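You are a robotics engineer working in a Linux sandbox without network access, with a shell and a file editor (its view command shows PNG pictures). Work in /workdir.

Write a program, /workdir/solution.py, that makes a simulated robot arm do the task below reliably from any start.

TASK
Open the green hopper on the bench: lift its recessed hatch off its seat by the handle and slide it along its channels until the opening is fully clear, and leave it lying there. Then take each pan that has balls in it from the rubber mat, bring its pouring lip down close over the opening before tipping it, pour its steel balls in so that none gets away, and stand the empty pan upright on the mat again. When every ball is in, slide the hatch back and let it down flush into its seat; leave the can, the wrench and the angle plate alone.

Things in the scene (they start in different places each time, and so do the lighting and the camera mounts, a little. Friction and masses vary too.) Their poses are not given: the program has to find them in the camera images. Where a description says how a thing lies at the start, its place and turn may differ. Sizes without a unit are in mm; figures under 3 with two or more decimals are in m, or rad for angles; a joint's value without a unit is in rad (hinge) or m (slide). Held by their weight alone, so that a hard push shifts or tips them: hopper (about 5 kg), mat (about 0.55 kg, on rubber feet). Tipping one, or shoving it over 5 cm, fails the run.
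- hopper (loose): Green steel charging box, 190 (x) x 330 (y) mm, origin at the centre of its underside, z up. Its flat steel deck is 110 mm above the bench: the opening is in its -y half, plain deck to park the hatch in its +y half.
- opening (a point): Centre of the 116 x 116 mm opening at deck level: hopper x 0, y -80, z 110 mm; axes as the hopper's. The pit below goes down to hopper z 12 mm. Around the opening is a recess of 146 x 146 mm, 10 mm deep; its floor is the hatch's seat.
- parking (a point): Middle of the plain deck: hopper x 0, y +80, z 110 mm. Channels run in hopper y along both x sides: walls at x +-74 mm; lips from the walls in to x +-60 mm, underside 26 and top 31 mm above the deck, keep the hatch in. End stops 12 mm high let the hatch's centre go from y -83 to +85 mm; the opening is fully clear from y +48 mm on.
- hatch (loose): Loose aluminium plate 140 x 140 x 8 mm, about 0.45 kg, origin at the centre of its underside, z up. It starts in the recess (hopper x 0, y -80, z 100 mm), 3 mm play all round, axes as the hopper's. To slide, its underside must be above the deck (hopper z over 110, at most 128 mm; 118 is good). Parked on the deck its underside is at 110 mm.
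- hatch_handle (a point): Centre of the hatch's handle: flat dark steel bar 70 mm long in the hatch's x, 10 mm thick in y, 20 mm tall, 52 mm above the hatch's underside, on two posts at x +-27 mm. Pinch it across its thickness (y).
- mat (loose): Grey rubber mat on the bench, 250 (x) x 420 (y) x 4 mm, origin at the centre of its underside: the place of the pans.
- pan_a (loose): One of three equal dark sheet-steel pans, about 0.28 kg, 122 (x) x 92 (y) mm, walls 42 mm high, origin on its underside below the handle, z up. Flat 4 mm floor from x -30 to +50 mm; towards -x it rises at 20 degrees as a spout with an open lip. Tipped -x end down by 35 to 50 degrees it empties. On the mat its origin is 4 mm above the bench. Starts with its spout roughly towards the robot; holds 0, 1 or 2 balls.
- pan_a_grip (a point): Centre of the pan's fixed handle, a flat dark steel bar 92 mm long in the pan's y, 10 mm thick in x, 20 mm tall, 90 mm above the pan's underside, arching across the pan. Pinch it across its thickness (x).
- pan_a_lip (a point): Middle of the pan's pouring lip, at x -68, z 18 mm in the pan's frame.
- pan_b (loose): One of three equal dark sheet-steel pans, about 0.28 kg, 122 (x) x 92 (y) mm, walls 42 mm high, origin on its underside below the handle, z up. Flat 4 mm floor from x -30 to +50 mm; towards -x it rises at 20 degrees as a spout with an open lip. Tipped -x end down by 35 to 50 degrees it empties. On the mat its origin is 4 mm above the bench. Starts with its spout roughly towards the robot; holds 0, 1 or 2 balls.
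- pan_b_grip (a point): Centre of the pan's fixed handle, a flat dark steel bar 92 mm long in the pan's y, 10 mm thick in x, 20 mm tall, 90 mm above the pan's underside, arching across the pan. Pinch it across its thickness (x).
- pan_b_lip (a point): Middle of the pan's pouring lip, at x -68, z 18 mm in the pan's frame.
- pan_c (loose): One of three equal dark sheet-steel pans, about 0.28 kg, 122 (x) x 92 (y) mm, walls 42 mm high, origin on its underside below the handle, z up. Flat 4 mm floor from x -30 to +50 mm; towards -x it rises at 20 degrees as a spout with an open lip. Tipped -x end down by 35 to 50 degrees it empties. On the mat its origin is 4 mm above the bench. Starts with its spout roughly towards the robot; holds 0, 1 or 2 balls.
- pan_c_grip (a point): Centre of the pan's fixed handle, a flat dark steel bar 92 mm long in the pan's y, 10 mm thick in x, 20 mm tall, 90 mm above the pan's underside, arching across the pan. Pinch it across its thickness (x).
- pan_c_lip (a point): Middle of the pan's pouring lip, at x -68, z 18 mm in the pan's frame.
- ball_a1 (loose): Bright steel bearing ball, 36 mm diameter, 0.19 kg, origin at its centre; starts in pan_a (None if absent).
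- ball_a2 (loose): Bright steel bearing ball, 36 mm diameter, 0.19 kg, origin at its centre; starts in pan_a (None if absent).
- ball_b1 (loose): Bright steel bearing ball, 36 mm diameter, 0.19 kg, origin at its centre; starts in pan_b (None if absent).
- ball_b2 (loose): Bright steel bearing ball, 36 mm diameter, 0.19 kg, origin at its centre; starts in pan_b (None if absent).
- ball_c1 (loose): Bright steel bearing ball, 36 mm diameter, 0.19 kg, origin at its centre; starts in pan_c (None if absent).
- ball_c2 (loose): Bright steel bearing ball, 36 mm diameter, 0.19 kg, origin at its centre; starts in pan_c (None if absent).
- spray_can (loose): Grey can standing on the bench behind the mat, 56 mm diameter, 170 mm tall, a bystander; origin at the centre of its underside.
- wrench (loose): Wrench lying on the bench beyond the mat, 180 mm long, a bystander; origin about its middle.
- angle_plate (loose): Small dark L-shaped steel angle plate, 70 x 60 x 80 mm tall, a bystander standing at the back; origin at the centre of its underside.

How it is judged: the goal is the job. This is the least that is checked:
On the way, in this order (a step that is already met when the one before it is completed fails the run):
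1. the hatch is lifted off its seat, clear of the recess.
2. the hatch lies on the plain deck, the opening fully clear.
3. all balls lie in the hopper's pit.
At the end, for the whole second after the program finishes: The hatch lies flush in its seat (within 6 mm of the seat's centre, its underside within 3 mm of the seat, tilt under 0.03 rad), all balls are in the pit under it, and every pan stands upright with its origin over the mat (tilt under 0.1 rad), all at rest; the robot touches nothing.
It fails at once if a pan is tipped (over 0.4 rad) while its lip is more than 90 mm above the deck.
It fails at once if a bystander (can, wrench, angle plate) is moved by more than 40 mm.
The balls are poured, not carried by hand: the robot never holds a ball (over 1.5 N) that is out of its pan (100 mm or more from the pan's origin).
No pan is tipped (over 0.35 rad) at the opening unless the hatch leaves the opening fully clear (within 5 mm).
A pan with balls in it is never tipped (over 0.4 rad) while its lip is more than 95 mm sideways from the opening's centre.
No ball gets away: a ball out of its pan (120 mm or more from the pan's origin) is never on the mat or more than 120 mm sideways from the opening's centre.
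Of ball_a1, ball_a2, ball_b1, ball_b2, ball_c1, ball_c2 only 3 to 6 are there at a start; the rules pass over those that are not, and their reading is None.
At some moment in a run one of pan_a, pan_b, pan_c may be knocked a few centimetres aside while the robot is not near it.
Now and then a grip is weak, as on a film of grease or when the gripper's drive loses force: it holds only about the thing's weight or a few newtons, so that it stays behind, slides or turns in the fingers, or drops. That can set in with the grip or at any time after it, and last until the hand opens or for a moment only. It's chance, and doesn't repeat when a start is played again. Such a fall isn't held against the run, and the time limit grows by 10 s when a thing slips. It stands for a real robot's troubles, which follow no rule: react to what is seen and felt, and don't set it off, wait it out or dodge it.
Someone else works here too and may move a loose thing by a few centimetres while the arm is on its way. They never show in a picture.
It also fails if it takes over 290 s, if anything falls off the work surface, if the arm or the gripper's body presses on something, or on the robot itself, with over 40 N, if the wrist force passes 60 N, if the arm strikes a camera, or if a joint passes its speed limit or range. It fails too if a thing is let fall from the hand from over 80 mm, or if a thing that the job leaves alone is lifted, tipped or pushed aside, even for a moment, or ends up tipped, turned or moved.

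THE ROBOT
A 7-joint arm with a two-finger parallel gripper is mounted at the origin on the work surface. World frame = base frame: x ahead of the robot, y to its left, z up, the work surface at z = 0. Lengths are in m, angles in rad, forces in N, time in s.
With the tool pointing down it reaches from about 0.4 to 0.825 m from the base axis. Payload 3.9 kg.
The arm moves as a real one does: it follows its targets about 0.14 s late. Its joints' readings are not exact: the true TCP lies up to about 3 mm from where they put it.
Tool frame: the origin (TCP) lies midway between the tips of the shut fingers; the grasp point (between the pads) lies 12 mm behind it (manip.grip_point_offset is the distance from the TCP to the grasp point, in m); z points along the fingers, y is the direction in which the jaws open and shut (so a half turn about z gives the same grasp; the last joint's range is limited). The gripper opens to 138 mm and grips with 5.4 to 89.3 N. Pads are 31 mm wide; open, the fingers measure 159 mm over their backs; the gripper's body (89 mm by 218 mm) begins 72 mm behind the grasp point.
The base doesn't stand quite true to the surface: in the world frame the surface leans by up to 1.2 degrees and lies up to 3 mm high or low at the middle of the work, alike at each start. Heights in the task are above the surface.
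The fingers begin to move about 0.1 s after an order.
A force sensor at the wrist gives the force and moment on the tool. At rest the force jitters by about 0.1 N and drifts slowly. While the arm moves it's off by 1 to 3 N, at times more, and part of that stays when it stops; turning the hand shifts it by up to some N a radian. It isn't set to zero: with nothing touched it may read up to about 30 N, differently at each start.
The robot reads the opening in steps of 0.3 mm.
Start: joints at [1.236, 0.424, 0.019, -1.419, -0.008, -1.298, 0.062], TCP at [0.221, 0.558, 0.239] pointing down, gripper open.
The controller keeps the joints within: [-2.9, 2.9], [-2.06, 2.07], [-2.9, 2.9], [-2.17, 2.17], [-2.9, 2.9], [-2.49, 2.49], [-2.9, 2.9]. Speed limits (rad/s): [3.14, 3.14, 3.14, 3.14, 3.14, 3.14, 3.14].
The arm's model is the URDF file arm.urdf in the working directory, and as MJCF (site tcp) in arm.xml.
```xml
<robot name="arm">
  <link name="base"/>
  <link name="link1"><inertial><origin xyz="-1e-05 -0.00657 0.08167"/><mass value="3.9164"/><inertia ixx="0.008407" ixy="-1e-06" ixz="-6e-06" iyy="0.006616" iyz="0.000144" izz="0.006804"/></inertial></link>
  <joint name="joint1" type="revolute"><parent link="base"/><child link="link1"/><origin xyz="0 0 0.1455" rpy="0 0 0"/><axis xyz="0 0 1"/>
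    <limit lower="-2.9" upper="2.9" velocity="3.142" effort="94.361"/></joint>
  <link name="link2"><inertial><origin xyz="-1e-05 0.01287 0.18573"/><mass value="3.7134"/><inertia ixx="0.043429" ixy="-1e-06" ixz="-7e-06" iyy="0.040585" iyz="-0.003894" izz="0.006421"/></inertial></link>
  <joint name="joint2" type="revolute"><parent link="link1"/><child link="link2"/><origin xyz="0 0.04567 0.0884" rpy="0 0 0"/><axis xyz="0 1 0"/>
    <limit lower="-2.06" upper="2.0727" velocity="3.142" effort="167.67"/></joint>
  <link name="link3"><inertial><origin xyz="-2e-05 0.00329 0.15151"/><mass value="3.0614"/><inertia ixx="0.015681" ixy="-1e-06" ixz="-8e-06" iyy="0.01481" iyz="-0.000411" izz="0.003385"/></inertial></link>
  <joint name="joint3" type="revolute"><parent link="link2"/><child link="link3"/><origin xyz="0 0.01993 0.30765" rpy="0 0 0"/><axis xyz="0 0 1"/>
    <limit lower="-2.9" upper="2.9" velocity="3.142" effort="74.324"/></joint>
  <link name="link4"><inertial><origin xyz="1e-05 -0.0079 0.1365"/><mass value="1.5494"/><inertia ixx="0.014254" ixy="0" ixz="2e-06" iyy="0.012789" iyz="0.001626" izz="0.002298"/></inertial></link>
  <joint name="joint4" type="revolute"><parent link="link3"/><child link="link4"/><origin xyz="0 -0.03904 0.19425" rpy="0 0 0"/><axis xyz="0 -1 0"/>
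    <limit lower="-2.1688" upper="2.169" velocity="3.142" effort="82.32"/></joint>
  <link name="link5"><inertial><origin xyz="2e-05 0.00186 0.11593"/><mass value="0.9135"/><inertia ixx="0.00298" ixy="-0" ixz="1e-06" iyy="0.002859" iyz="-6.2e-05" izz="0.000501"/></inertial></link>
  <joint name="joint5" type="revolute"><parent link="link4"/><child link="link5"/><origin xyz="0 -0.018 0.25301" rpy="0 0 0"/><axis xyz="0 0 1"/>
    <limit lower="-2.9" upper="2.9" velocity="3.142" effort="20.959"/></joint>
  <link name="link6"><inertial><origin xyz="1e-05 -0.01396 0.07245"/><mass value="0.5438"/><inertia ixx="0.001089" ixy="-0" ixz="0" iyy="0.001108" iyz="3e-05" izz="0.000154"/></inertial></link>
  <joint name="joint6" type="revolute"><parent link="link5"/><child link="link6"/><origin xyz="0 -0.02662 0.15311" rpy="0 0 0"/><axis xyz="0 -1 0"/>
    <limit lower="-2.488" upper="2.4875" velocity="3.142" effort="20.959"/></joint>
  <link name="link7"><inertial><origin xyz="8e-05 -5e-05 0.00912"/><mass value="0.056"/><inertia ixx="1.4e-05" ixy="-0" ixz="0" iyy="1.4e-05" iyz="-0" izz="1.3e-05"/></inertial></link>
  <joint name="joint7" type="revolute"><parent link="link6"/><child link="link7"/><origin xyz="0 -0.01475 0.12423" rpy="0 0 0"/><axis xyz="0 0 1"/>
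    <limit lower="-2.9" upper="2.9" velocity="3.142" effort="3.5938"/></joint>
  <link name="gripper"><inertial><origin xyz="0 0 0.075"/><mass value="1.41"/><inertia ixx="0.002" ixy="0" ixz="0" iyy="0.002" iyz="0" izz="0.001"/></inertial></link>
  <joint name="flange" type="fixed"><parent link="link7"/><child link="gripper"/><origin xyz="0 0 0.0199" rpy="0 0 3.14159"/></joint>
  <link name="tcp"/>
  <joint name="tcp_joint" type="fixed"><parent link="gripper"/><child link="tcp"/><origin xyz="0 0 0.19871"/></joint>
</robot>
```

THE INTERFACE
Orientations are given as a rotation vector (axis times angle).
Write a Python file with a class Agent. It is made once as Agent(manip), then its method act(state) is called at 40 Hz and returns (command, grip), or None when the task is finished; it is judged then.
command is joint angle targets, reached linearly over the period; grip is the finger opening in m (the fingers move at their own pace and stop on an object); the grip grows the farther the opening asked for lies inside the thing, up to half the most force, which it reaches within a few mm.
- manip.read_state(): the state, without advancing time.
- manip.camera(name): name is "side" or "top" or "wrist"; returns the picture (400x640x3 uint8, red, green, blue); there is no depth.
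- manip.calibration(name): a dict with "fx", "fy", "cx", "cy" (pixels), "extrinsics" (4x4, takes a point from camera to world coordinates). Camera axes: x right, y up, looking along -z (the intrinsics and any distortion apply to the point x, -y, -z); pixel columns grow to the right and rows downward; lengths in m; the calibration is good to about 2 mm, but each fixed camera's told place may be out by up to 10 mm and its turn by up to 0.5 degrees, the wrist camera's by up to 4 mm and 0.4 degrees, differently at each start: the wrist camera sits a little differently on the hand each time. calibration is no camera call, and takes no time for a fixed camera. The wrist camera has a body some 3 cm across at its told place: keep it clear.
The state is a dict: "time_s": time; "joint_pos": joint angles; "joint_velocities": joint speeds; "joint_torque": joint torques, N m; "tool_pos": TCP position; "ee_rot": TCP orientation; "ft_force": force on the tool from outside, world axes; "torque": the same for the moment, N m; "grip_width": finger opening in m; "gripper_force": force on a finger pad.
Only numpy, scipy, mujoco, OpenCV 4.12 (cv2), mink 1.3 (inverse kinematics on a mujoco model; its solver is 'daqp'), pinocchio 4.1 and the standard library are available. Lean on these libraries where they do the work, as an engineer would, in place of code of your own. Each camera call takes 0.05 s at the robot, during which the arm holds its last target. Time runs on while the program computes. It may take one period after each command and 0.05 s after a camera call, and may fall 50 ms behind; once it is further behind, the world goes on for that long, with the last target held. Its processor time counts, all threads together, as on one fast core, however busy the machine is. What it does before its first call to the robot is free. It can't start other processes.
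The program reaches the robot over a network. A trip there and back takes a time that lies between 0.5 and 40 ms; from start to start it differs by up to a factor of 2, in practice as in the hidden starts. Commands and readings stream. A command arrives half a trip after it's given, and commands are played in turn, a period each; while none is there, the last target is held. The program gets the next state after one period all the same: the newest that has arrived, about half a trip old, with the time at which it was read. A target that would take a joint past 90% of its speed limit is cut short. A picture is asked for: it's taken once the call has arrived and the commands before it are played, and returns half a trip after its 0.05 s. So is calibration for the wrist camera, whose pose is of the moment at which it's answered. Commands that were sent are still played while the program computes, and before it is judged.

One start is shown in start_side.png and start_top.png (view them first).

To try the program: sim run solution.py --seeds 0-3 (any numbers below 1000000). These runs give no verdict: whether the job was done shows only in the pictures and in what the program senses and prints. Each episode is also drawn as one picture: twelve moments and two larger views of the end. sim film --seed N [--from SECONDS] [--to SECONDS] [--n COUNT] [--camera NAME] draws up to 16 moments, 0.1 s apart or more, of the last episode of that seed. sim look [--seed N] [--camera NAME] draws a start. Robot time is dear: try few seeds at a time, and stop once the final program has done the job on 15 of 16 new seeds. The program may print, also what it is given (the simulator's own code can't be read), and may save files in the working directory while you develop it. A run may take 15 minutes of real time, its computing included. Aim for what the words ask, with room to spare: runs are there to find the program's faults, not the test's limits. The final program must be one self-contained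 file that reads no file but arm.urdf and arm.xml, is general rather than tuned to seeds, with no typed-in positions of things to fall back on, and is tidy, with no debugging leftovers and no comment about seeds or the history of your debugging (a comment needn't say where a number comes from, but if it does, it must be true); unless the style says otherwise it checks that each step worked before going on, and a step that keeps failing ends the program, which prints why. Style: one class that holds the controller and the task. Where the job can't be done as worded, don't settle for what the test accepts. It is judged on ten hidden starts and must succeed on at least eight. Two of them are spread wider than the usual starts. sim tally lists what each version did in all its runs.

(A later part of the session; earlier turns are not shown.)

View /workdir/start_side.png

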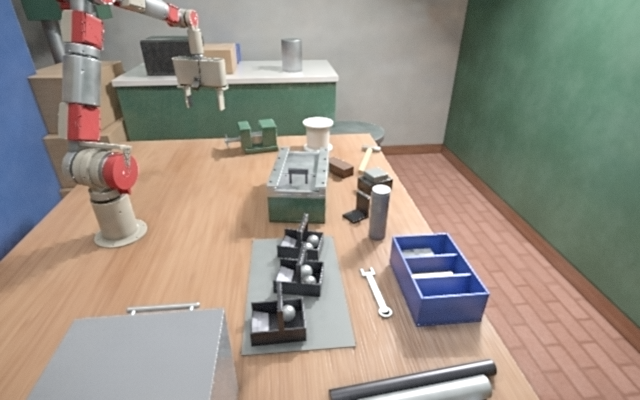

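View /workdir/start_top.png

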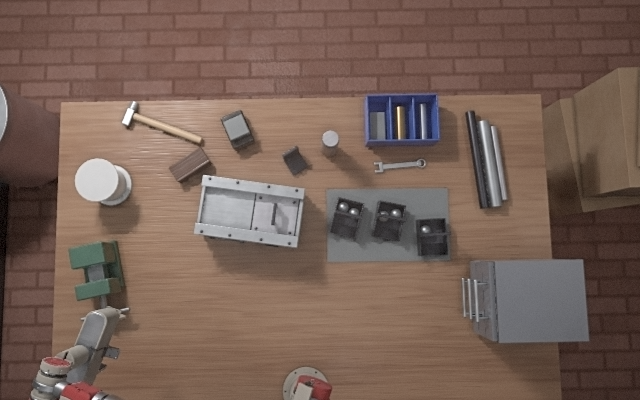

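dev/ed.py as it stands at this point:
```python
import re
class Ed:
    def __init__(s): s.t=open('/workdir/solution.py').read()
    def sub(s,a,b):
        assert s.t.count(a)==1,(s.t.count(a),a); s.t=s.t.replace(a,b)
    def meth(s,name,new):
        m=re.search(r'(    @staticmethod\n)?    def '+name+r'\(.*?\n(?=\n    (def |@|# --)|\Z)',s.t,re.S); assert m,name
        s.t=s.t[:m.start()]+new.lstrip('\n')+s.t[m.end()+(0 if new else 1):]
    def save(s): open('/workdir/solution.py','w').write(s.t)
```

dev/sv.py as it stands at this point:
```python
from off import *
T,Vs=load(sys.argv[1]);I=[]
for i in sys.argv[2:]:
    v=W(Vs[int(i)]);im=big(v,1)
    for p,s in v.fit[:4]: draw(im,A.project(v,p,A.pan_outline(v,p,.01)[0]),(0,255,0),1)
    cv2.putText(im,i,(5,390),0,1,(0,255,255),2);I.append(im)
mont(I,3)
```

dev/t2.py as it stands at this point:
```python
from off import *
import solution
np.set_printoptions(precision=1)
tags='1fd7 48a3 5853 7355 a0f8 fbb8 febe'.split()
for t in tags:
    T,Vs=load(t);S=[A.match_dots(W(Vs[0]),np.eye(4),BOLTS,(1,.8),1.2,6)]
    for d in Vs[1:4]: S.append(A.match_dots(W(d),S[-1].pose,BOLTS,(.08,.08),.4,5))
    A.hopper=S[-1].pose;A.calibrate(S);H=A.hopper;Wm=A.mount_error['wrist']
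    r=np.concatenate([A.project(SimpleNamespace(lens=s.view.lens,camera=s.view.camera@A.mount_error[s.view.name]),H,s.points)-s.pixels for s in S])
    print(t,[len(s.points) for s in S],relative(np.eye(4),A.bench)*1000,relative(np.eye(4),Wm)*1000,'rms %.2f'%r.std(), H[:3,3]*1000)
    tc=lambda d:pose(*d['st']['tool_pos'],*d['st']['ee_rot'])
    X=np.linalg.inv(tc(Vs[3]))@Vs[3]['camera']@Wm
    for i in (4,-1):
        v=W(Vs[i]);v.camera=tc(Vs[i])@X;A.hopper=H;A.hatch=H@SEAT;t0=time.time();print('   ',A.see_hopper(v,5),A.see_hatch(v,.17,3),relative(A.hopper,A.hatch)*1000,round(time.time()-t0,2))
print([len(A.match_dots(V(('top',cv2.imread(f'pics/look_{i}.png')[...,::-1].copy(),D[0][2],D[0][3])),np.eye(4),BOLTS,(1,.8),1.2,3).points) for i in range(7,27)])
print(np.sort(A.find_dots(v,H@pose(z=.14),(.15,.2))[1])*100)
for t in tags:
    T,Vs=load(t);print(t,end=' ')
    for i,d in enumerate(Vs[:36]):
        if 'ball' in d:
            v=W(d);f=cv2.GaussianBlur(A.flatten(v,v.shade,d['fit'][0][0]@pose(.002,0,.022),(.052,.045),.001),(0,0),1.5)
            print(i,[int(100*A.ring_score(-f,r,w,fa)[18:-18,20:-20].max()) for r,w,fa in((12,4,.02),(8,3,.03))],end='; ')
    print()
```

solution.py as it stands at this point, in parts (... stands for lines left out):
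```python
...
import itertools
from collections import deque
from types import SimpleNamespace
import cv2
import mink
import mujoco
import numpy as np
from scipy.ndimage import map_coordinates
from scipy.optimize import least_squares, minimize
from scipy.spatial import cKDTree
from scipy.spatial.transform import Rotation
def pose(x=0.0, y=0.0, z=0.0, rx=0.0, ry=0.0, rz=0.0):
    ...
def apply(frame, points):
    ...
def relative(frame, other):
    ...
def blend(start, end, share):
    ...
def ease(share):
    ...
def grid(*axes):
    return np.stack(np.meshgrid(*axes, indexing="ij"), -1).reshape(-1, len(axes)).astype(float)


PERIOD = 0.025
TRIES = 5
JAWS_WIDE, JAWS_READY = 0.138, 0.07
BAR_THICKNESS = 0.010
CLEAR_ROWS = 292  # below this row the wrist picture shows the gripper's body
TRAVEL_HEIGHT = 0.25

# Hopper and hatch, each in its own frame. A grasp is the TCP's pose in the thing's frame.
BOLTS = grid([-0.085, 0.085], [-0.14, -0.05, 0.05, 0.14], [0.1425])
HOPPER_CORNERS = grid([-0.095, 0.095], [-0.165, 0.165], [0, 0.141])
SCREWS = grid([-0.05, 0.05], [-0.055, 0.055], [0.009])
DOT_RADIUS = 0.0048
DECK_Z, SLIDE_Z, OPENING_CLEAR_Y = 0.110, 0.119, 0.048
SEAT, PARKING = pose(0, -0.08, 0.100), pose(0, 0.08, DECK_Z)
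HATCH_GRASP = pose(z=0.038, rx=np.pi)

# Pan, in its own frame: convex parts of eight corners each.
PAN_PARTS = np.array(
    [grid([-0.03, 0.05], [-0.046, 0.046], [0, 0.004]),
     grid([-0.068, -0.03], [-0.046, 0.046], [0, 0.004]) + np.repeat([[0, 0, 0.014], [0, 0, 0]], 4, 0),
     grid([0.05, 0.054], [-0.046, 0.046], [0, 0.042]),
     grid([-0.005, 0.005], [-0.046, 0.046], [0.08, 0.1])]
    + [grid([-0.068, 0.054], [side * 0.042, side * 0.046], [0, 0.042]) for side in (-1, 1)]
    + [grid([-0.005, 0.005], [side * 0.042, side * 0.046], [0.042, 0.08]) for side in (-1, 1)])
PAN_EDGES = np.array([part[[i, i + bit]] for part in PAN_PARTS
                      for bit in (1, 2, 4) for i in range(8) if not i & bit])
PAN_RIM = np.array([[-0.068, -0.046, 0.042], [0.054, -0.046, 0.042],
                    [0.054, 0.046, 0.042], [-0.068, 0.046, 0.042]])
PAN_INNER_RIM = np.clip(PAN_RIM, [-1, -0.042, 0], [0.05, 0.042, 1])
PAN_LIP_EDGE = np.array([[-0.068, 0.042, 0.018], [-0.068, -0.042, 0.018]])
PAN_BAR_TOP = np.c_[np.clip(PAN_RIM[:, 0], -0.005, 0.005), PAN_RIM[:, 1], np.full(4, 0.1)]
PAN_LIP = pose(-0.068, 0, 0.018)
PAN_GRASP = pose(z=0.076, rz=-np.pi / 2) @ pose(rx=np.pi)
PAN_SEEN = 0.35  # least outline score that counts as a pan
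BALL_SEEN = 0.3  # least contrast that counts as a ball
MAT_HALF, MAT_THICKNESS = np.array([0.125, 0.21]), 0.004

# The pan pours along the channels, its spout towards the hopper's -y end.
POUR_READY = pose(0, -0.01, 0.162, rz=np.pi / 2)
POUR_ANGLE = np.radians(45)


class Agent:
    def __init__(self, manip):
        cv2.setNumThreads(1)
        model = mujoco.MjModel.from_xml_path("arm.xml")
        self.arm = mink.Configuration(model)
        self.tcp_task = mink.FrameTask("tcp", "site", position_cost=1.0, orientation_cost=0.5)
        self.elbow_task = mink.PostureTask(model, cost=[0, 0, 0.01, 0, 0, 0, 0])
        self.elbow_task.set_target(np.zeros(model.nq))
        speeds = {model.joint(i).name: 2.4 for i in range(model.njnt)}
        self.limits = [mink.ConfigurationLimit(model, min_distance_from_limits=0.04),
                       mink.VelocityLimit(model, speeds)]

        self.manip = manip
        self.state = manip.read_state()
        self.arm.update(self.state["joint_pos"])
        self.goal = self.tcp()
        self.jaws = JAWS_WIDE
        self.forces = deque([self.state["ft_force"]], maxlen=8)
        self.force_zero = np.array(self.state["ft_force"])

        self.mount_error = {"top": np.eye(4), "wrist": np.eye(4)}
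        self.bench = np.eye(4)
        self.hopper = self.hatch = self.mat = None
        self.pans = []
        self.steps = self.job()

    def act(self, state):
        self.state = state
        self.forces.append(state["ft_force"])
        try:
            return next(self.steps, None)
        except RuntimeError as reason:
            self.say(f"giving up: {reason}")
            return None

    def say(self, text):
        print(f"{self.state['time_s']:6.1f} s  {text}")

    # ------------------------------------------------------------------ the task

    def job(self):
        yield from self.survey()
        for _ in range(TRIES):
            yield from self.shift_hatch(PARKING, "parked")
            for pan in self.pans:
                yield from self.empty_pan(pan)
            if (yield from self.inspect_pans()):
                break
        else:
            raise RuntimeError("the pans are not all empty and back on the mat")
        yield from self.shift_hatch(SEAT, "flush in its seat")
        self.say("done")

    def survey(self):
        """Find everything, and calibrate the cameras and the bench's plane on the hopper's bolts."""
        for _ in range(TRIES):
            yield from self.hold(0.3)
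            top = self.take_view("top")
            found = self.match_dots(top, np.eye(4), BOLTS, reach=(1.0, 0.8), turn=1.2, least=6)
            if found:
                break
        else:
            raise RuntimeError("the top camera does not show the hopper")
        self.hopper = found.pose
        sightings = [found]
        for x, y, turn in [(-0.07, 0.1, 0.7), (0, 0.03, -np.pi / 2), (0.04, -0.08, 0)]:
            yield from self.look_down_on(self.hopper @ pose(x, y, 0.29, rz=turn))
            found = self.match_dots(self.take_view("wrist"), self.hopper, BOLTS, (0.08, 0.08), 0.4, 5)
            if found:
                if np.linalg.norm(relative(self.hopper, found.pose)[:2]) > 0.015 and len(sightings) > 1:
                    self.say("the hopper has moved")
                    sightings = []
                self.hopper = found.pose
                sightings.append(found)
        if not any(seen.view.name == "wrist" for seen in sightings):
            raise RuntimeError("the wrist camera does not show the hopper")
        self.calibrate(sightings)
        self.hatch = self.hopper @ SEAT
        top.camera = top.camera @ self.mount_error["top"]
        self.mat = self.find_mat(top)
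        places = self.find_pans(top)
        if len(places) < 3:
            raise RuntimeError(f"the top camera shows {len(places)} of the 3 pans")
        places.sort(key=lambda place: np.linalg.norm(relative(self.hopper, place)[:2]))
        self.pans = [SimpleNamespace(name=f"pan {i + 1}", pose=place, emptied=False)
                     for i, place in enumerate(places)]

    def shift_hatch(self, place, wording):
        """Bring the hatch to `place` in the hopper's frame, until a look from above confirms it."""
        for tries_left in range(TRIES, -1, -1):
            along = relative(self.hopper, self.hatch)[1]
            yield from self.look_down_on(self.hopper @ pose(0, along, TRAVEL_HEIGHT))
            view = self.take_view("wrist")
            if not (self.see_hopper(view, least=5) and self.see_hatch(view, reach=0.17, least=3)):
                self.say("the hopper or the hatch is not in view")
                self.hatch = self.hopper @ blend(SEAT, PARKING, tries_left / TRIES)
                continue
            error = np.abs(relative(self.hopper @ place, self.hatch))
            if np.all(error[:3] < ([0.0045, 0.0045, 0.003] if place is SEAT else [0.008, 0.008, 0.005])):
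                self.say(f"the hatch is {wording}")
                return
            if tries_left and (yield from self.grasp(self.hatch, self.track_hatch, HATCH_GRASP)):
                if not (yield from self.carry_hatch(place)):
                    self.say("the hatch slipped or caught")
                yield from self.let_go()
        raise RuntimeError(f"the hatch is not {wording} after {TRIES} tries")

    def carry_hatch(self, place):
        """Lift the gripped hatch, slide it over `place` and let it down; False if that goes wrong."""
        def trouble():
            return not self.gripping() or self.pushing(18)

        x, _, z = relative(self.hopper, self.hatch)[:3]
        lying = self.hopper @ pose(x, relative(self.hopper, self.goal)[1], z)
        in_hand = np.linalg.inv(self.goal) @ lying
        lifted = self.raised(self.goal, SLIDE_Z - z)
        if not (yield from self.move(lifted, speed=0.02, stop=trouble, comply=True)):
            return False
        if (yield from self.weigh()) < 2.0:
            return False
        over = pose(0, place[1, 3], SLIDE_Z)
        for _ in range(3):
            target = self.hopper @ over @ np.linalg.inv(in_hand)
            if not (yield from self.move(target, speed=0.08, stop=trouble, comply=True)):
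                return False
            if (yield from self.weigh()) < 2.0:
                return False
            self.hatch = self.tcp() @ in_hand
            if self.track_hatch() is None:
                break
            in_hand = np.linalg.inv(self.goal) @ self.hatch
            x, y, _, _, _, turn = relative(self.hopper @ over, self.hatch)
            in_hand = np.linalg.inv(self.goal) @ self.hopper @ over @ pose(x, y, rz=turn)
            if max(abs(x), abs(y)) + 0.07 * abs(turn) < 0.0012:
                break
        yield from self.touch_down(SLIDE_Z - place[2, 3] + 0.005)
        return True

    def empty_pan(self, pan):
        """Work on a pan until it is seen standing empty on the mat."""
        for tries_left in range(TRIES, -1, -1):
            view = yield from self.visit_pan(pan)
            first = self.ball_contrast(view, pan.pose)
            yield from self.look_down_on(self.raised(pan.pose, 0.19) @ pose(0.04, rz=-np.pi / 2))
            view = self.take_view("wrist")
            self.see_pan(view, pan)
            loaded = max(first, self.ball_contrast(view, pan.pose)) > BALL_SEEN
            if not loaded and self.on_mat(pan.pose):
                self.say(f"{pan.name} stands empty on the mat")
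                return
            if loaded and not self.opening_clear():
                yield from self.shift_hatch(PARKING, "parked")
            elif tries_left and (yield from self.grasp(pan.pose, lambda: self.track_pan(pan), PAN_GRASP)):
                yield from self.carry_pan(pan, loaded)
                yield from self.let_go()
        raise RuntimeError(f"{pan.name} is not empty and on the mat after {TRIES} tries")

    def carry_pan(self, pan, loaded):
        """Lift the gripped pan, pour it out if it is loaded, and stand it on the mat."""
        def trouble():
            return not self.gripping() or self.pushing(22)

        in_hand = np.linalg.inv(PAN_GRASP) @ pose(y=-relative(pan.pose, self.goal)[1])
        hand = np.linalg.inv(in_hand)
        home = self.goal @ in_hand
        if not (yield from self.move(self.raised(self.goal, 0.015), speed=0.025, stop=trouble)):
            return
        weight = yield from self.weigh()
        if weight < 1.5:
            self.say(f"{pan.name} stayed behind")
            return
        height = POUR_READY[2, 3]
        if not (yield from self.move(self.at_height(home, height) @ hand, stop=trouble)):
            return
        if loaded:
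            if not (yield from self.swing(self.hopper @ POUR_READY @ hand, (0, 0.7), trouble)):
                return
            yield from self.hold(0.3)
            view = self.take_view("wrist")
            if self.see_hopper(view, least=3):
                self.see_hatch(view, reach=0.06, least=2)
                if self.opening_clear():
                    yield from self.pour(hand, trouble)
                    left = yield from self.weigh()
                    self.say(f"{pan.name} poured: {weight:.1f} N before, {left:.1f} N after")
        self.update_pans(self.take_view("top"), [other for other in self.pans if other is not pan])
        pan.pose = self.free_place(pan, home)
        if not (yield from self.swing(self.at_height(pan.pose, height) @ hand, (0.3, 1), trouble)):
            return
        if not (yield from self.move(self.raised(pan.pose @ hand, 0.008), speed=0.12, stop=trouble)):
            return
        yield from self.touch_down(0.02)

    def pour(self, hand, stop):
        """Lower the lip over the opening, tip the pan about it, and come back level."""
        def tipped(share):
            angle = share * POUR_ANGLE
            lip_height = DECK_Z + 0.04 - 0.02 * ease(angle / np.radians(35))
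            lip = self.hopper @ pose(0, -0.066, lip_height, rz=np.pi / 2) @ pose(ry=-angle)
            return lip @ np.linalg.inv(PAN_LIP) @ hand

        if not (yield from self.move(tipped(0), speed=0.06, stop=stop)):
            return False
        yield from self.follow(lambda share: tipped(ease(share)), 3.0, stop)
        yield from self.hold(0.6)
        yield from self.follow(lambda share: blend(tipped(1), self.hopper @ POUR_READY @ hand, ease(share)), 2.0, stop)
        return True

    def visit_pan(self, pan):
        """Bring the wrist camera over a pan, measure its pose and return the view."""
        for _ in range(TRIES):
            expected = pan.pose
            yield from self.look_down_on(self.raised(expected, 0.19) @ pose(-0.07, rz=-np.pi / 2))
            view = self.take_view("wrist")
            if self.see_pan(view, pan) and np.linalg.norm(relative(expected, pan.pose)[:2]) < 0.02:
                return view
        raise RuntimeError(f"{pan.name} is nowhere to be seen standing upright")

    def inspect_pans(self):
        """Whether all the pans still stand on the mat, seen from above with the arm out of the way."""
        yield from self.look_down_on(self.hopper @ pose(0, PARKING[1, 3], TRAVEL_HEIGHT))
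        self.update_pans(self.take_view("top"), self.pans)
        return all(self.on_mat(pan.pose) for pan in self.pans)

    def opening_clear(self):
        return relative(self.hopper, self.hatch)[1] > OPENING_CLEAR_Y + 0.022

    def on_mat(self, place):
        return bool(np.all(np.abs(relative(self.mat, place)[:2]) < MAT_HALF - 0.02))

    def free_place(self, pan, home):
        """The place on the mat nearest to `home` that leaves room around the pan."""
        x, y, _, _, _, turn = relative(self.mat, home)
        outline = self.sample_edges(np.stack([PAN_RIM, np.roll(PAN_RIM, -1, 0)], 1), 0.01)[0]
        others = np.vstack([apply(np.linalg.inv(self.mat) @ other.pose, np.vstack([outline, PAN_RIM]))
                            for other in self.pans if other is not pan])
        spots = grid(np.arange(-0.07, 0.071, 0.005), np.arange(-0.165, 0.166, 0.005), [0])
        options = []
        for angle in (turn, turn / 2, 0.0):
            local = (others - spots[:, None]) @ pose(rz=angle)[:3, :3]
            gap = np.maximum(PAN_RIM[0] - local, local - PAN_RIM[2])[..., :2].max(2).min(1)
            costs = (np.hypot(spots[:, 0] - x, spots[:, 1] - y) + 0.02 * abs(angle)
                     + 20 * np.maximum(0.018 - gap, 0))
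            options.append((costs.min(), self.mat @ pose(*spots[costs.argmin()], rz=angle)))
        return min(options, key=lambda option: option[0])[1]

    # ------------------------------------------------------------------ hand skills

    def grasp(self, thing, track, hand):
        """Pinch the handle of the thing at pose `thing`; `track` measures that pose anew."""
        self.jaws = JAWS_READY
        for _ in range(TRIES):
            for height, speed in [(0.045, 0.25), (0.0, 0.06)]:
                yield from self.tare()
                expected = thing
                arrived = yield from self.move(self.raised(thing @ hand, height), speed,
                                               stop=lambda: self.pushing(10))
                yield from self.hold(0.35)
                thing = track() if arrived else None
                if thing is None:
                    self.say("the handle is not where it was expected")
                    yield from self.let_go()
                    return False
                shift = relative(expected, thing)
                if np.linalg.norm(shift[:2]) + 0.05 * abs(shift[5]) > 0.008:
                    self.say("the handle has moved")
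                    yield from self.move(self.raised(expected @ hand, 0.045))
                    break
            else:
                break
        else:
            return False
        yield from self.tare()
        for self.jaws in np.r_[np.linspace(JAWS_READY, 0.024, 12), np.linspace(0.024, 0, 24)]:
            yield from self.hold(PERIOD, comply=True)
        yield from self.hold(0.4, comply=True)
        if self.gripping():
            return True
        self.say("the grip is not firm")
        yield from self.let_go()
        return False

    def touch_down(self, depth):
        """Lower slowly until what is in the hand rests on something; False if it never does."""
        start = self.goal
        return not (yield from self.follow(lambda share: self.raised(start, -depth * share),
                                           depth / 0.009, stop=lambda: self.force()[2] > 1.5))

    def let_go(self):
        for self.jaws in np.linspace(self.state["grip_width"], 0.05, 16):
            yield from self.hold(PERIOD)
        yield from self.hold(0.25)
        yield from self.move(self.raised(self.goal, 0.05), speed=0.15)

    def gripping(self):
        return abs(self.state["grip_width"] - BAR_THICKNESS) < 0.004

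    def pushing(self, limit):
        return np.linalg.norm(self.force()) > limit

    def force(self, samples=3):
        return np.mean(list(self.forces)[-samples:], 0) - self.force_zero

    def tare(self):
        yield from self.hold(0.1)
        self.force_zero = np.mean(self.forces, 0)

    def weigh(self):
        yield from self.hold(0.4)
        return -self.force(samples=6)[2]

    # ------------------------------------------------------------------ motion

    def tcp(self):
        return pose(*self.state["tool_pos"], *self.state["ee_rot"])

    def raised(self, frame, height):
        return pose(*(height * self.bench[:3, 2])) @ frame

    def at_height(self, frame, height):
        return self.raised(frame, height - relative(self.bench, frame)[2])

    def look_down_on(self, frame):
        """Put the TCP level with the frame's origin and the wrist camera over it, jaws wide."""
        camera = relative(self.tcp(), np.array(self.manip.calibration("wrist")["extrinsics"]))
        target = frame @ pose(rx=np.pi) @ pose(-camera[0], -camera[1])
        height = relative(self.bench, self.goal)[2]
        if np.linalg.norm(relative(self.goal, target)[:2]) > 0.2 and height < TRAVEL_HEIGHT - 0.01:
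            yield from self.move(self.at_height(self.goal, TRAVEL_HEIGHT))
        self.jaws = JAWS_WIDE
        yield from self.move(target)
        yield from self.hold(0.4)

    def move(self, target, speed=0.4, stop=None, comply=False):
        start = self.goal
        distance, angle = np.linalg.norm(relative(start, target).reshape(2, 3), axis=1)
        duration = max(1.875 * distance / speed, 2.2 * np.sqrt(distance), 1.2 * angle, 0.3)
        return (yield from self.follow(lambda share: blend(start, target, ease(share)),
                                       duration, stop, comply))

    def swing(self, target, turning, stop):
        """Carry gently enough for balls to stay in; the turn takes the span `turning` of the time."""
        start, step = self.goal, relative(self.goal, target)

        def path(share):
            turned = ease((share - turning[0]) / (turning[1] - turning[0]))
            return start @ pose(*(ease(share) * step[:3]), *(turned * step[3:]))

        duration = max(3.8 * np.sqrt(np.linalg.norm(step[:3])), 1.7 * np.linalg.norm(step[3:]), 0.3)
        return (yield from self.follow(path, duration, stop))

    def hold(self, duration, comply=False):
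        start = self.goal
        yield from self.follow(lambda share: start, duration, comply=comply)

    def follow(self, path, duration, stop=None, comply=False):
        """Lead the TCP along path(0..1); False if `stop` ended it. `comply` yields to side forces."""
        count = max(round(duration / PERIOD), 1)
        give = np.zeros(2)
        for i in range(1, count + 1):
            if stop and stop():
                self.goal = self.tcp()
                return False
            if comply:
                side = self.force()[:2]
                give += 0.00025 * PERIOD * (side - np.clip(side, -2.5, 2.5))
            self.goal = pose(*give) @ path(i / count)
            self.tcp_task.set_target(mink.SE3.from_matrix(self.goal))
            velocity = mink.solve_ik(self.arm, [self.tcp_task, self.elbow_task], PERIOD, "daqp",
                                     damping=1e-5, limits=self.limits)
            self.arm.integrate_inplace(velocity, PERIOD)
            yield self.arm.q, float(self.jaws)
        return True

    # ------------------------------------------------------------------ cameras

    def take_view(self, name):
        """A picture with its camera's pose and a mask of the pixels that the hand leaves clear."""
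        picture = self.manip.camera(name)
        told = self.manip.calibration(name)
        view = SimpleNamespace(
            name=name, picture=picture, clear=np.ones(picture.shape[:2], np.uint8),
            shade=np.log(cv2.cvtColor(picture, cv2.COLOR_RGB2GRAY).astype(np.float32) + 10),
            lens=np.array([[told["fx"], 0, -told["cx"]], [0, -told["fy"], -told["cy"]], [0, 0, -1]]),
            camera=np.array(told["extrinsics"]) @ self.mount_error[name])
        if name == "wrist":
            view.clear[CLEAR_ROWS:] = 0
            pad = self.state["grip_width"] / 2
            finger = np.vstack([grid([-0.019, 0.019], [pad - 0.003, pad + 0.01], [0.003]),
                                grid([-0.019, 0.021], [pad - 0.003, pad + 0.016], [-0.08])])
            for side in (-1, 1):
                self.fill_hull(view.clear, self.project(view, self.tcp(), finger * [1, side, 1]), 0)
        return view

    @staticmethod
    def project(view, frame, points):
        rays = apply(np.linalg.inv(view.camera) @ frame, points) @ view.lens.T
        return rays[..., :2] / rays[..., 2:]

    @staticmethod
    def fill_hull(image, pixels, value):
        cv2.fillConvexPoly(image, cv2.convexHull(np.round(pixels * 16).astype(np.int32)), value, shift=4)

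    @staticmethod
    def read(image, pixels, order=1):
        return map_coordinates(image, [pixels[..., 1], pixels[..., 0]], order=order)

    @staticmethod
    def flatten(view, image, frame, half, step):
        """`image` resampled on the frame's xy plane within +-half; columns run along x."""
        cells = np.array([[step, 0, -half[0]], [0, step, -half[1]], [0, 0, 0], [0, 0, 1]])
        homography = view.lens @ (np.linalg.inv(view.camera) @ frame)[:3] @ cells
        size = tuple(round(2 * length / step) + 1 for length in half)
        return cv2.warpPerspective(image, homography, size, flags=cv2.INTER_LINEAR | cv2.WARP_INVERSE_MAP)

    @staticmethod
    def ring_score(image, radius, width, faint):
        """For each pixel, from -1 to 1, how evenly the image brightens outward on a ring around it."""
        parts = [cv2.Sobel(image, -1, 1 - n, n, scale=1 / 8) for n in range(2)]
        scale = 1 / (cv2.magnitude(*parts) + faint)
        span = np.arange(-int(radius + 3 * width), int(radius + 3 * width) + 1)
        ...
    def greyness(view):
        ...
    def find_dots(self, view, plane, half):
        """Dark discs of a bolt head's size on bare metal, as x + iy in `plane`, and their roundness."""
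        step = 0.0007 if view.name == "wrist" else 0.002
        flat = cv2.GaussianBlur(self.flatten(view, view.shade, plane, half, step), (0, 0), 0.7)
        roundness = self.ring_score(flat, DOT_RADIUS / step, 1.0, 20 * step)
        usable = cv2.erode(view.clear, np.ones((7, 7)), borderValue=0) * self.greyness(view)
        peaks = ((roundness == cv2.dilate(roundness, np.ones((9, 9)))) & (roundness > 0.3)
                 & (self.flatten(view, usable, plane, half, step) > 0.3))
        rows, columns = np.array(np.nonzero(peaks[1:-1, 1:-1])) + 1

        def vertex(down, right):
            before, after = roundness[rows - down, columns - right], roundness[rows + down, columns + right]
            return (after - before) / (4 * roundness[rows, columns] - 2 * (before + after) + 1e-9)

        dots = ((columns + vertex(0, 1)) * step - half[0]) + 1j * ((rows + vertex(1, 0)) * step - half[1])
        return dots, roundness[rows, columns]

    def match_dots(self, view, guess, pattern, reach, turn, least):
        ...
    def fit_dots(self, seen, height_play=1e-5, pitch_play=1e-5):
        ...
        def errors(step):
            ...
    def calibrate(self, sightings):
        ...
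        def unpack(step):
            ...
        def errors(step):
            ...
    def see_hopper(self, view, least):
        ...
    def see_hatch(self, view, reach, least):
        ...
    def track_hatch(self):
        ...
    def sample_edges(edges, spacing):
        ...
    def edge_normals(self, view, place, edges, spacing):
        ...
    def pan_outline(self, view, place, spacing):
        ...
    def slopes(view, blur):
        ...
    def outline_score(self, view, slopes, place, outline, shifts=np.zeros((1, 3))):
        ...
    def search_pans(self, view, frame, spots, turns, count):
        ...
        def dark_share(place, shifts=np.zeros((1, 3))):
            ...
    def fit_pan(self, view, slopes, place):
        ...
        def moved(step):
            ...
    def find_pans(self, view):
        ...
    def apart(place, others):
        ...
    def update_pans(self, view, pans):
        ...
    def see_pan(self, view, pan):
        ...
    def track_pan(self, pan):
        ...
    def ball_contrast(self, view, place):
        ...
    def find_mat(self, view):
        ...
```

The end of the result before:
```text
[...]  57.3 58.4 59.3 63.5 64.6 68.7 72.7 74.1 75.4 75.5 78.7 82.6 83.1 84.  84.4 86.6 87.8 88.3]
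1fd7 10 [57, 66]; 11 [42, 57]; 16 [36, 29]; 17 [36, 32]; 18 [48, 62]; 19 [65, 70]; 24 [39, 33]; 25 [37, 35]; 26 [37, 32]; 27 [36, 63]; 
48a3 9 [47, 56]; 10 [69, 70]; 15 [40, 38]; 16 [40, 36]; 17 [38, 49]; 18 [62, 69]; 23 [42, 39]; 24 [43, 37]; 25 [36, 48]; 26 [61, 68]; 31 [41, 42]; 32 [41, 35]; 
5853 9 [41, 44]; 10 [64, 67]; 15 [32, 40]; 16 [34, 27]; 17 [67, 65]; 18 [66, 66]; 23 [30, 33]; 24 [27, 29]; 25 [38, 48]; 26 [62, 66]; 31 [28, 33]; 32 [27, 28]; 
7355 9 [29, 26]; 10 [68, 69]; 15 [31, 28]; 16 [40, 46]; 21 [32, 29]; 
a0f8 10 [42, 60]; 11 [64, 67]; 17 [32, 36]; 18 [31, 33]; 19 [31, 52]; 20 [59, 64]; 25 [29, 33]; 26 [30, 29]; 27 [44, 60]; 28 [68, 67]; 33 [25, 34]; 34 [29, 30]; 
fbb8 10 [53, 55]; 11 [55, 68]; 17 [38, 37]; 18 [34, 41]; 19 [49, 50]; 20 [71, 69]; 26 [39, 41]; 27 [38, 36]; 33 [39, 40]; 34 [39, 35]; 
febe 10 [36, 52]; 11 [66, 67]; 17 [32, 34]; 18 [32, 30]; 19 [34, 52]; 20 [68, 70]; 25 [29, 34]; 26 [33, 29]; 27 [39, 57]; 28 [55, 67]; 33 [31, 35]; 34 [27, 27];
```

```bash
cd /workdir; cat > dev/e4.py <<'E'
from ed import Ed
e=Ed()
e.meth('ring_score','''
    @staticmethod
    def ring_scores(image, radius, width, faint):
        """How surely (-1 to 1) the image brightens outward on each quarter of a ring around each pixel."""
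        parts = [cv2.Sobel(image, -1, 1 - n, n, scale=1 / 8) for n in range(2)]
        scale = 1 / (cv2.magnitude(*parts) + faint)
        span = np.arange(-int(radius + 3 * width), int(radius + 3 * width) + 1)
        offsets = np.meshgrid(span, span)
        distance = np.hypot(*offsets) + 1e-9
        scores = []
        for (part, offset), side in itertools.product(zip(parts, offsets), (-1, 1)):
            facing = np.maximum(side * offset / distance, 0)
            arc = facing * np.exp(-((distance - radius) / width) ** 2 / 2)
            scores.append(cv2.filter2D(side * part * scale, -1, arc / np.sum(arc * facing),
                                       borderType=cv2.BORDER_CONSTANT))
        return np.array(scores)
''')
e.sub('''        roundness = self.ring_score(flat, DOT_RADIUS / step, 1.0, 20 * step)
''','''        sides = self.ring_scores(flat, DOT_RADIUS / step, 1.0, 20 * step)
        roundness = sides.mean(0)
''')
e.sub('(roundness > 0.3)','(sides.min(0) > 0.2)')
e.sub('each quarter','each side')
e.save()
E
python3 dev/e4.py; sed -i 's/A.ring_score(-f,r,w,fa)\[18:-18,20:-20\]/A.ring_scores(-f,r,w,fa).min(0)[12:-12,12:-12]/; s/((12,4,.02),(8,3,.03))/((12,4,.02),(8,3,.03),(5,2,.04))/; s/^    tc=lambda/    if r.std()>.3: print(r.T)\n    tc=lambda/' dev/t2.py; python3 dev/t2.py; python3 dev/sv.py 1fd7 26 27 0
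```

View /workdir/dev/m.png

```text
1fd7 [8, 6, 5, 7] [  0.1  -0.   -5.8  -5.5 -10.8  -0. ] [ 0.8  1.6 -0.1  1.9 -2.1  0.9] rms 0.10 [498.8 128.1  -1.1]
    True True [  0.1 -81.1 100.6   2.   -0.    1.2] 0.15
    True True [  0.3 -78.9 100.7   4.3   0.    2.5] 0.15
48a3 [8, 6, 5, 7] [ 0.  -0.  -4.  -3.2 -5.9 -0. ] [ 3.2 -1.3 -0.9  6.2 -5.4 -0. ] rms 0.18 [513.  201.9  -1.6]
    True True [  0.4 -81.  101.3  -2.8  -0.    0.5] 0.15
    True True [ -1.6 -80.1 100.7   3.9   0.    3.3] 0.13
5853 [8, 6, 6, 7] [  0.7  -0.1 -19.1  -3.  -35.6  -0. ] [-1.9  0.7 -0.5 -0.8  3.7 -0.7] rms 1.18 [552.3 327.2  -0.4]
[[-0.1 -0.   0.2  0.2 -0.1 -0.  -0.1 -0.  -2.7 -3.2 -3.7  0.  -1.3 -2.9  0.3  0.1  0.1 -0.3 -0.4 -0.6  1.8  1.9  2.1  3.   2.1  0.9  0. ]
 [ 0.3  0.2  0.2  0.  -0.  -0.1 -0.2 -0.2  0.2  0.8  1.4 -0.4 -0.5 -0.8  0.3  0.3  0.2 -1.2  0.2  1.2 -0.   0.  -0.1  0.1 -0.2 -0.2 -0.4]]
    True True [ -1.2 -78.9  99.4  -5.1  -0.    1.6] 0.14
    True True [  0.8 -79.7  99.5  -2.9  -0.    2.3] 0.16
7355 [8, 6, 6, 7] [ 0.  -0.  -3.2 -3.  -6.3 -0. ] [-1.3  0.5 -0.4  0.5 -4.6 -1.7] rms 0.11 [651.8 202.3   0.3]
    True True [  0.7 -79.8 101.2   2.8   0.    0.3] 0.15
    True True [  0.7 -80.3 101.2   1.6   0.    6. ] 0.14
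a0f8 [8, 6, 6, 7] [ 0.   0.  -5.5  2.9 -7.3 -0. ] [ 0.8 -0.4 -1.6 -2.6  0.1  7.1] rms 0.51 [566.8 218.5  -0.7]
[[-0.1 -0.   0.1  0.1  0.  -0.2  0.1  0.  -0.7 -1.3 -1.9  0.1 -0.6 -0.9  0.4  0.2  0.  -0.3 -0.4 -0.6  0.9  0.7  0.2  1.   1.   0.5  0.1]
 [ 0.2  0.1  0.1  0.3 -0.2 -0.2 -0.2 -0.1  0.2  0.4  0.4 -0.5 -0.5 -0.5  0.1  0.5  0.7 -0.4  0.1  0.4 -0.1 -0.1 -0.   0.1 -0.  -0.3 -0.4]]
    True True [ -1.  -79.9 101.1   5.3  -0.   -0.7] 0.13
    True True [ -1.  -79.4 101.2   3.5  -0.    1. ] 0.13
fbb8 [8, 6, 5, 7] [ 0.  -0.  -4.9 -3.  -7.3 -0. ] [ 0.3 -1.6 -1.6  1.7 -5.6  0.6] rms 0.12 [469.3 153.3  -2. ]
    True True [ -0.2 -80.7 101.   -4.7   0.   -1.9] 0.16
    False False [ -0. -80. 100.  -0.   0.  -0.] 0.11
febe [8, 6, 6, 7] [  0.2   0.  -11.4   3.8 -13.9   0. ] [ 0.3  2.8 -0.6 -1.4 -0.9  5.1] rms 0.55 [569.1 243.3  -2.6]
[[-0.2  0.1  0.1  0.2 -0.1  0.  -0.1 -0.1 -1.3 -1.5 -2.   0.  -0.4 -1.   0.1  0.2  0.1 -0.3 -0.4 -0.6  0.6  0.5  0.4  1.1  1.   0.4  0.1]
 [ 0.2  0.2  0.1  0.1 -0.1 -0.2 -0.1 -0.3  0.2  0.4  0.6 -0.4 -0.5 -0.8  0.2  0.4  0.8 -0.4  0.   0.6  0.  -0.1 -0.1  0.  -0.1 -0.2 -0.3]]
    True True [  0.5 -80.  100.9   2.2  -0.   -0. ] 0.15
    True True [  0.6 -79.6 101.1   1.2   0.    2.4] 0.14
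[8, 8, 8, 8, 8, 8, 8, 8, 8, 8, 8, 8, 8, 8, 8, 8, 8, 8, 8, 8]
[33.5 41.4 50.1 63.5 72.7 74.1 75.4 75.5 78.7 82.6 83.1 84.  84.4 86.6 87.8 88.3]
1fd7 10 [47, 62, 51]; 11 [26, 44, 49]; 16 [11, 7, 5]; 17 [22, 18, 12]; 18 [36, 46, 44]; 19 [62, 63, 49]; 24 [16, 15, 10]; 25 [20, 14, 12]; 26 [19, 21, 14]; 27 [23, 54, 48]; 
48a3 9 [35, 46, 46]; 10 [55, 60, 54]; 15 [12, 11, 6]; 16 [9, 9, 10]; 17 [22, 35, 36]; 18 [50, 63, 58]; 23 [16, 14, 9]; 24 [17, 15, 7]; 25 [21, 42, 28]; 26 [53, 65, 57]; 31 [18, 14, 16]; 32 [14, 9, 15]; 
5853 9 [24, 37, 37]; 10 [56, 60, 45]; 15 [15, 10, 11]; 16 [17, 11, 8]; 17 [59, 56, 37]; 18 [58, 55, 25]; 23 [12, 11, 4]; 24 [14, 7, 4]; 25 [24, 40, 32]; 26 [51, 54, 40]; 31 [15, 9, 9]; 32 [15, 5, 5]; 
7355 9 [7, 14, 6]; 10 [54, 61, 52]; 15 [11, 12, 13]; 16 [29, 41, 50]; 21 [13, 9, 9]; 
a0f8 10 [32, 55, 49]; 11 [47, 65, 50]; 17 [10, 8, 5]; 18 [9, 12, 7]; 19 [23, 46, 35]; 20 [49, 57, 44]; 25 [22, 11, 8]; 26 [12, 10, 10]; 27 [33, 38, 56]; 28 [60, 62, 52]; 33 [7, 4, 4]; 34 [12, 12, 6]; 
fbb8 10 [26, 46, 33]; 11 [49, 56, 53]; 17 [18, 14, 13]; 18 [21, 10, 6]; 19 [26, 45, 41]; 20 [61, 55, 49]; 26 [16, 24, 25]; 27 [16, 11, 6]; 33 [13, 21, 25]; 34 [16, 10, 7]; 
febe 10 [17, 47, 40]; 11 [58, 56, 61]; 17 [10, 9, 8]; 18 [12, 11, 11]; 19 [19, 33, 40]; 20 [59, 64, 59]; 25 [11, 10, 8]; 26 [14, 11, 17]; 27 [23, 47, 49]; 28 [48, 66, 63]; 33 [10, 7, 8]; 34 [10, 7, 16];
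```

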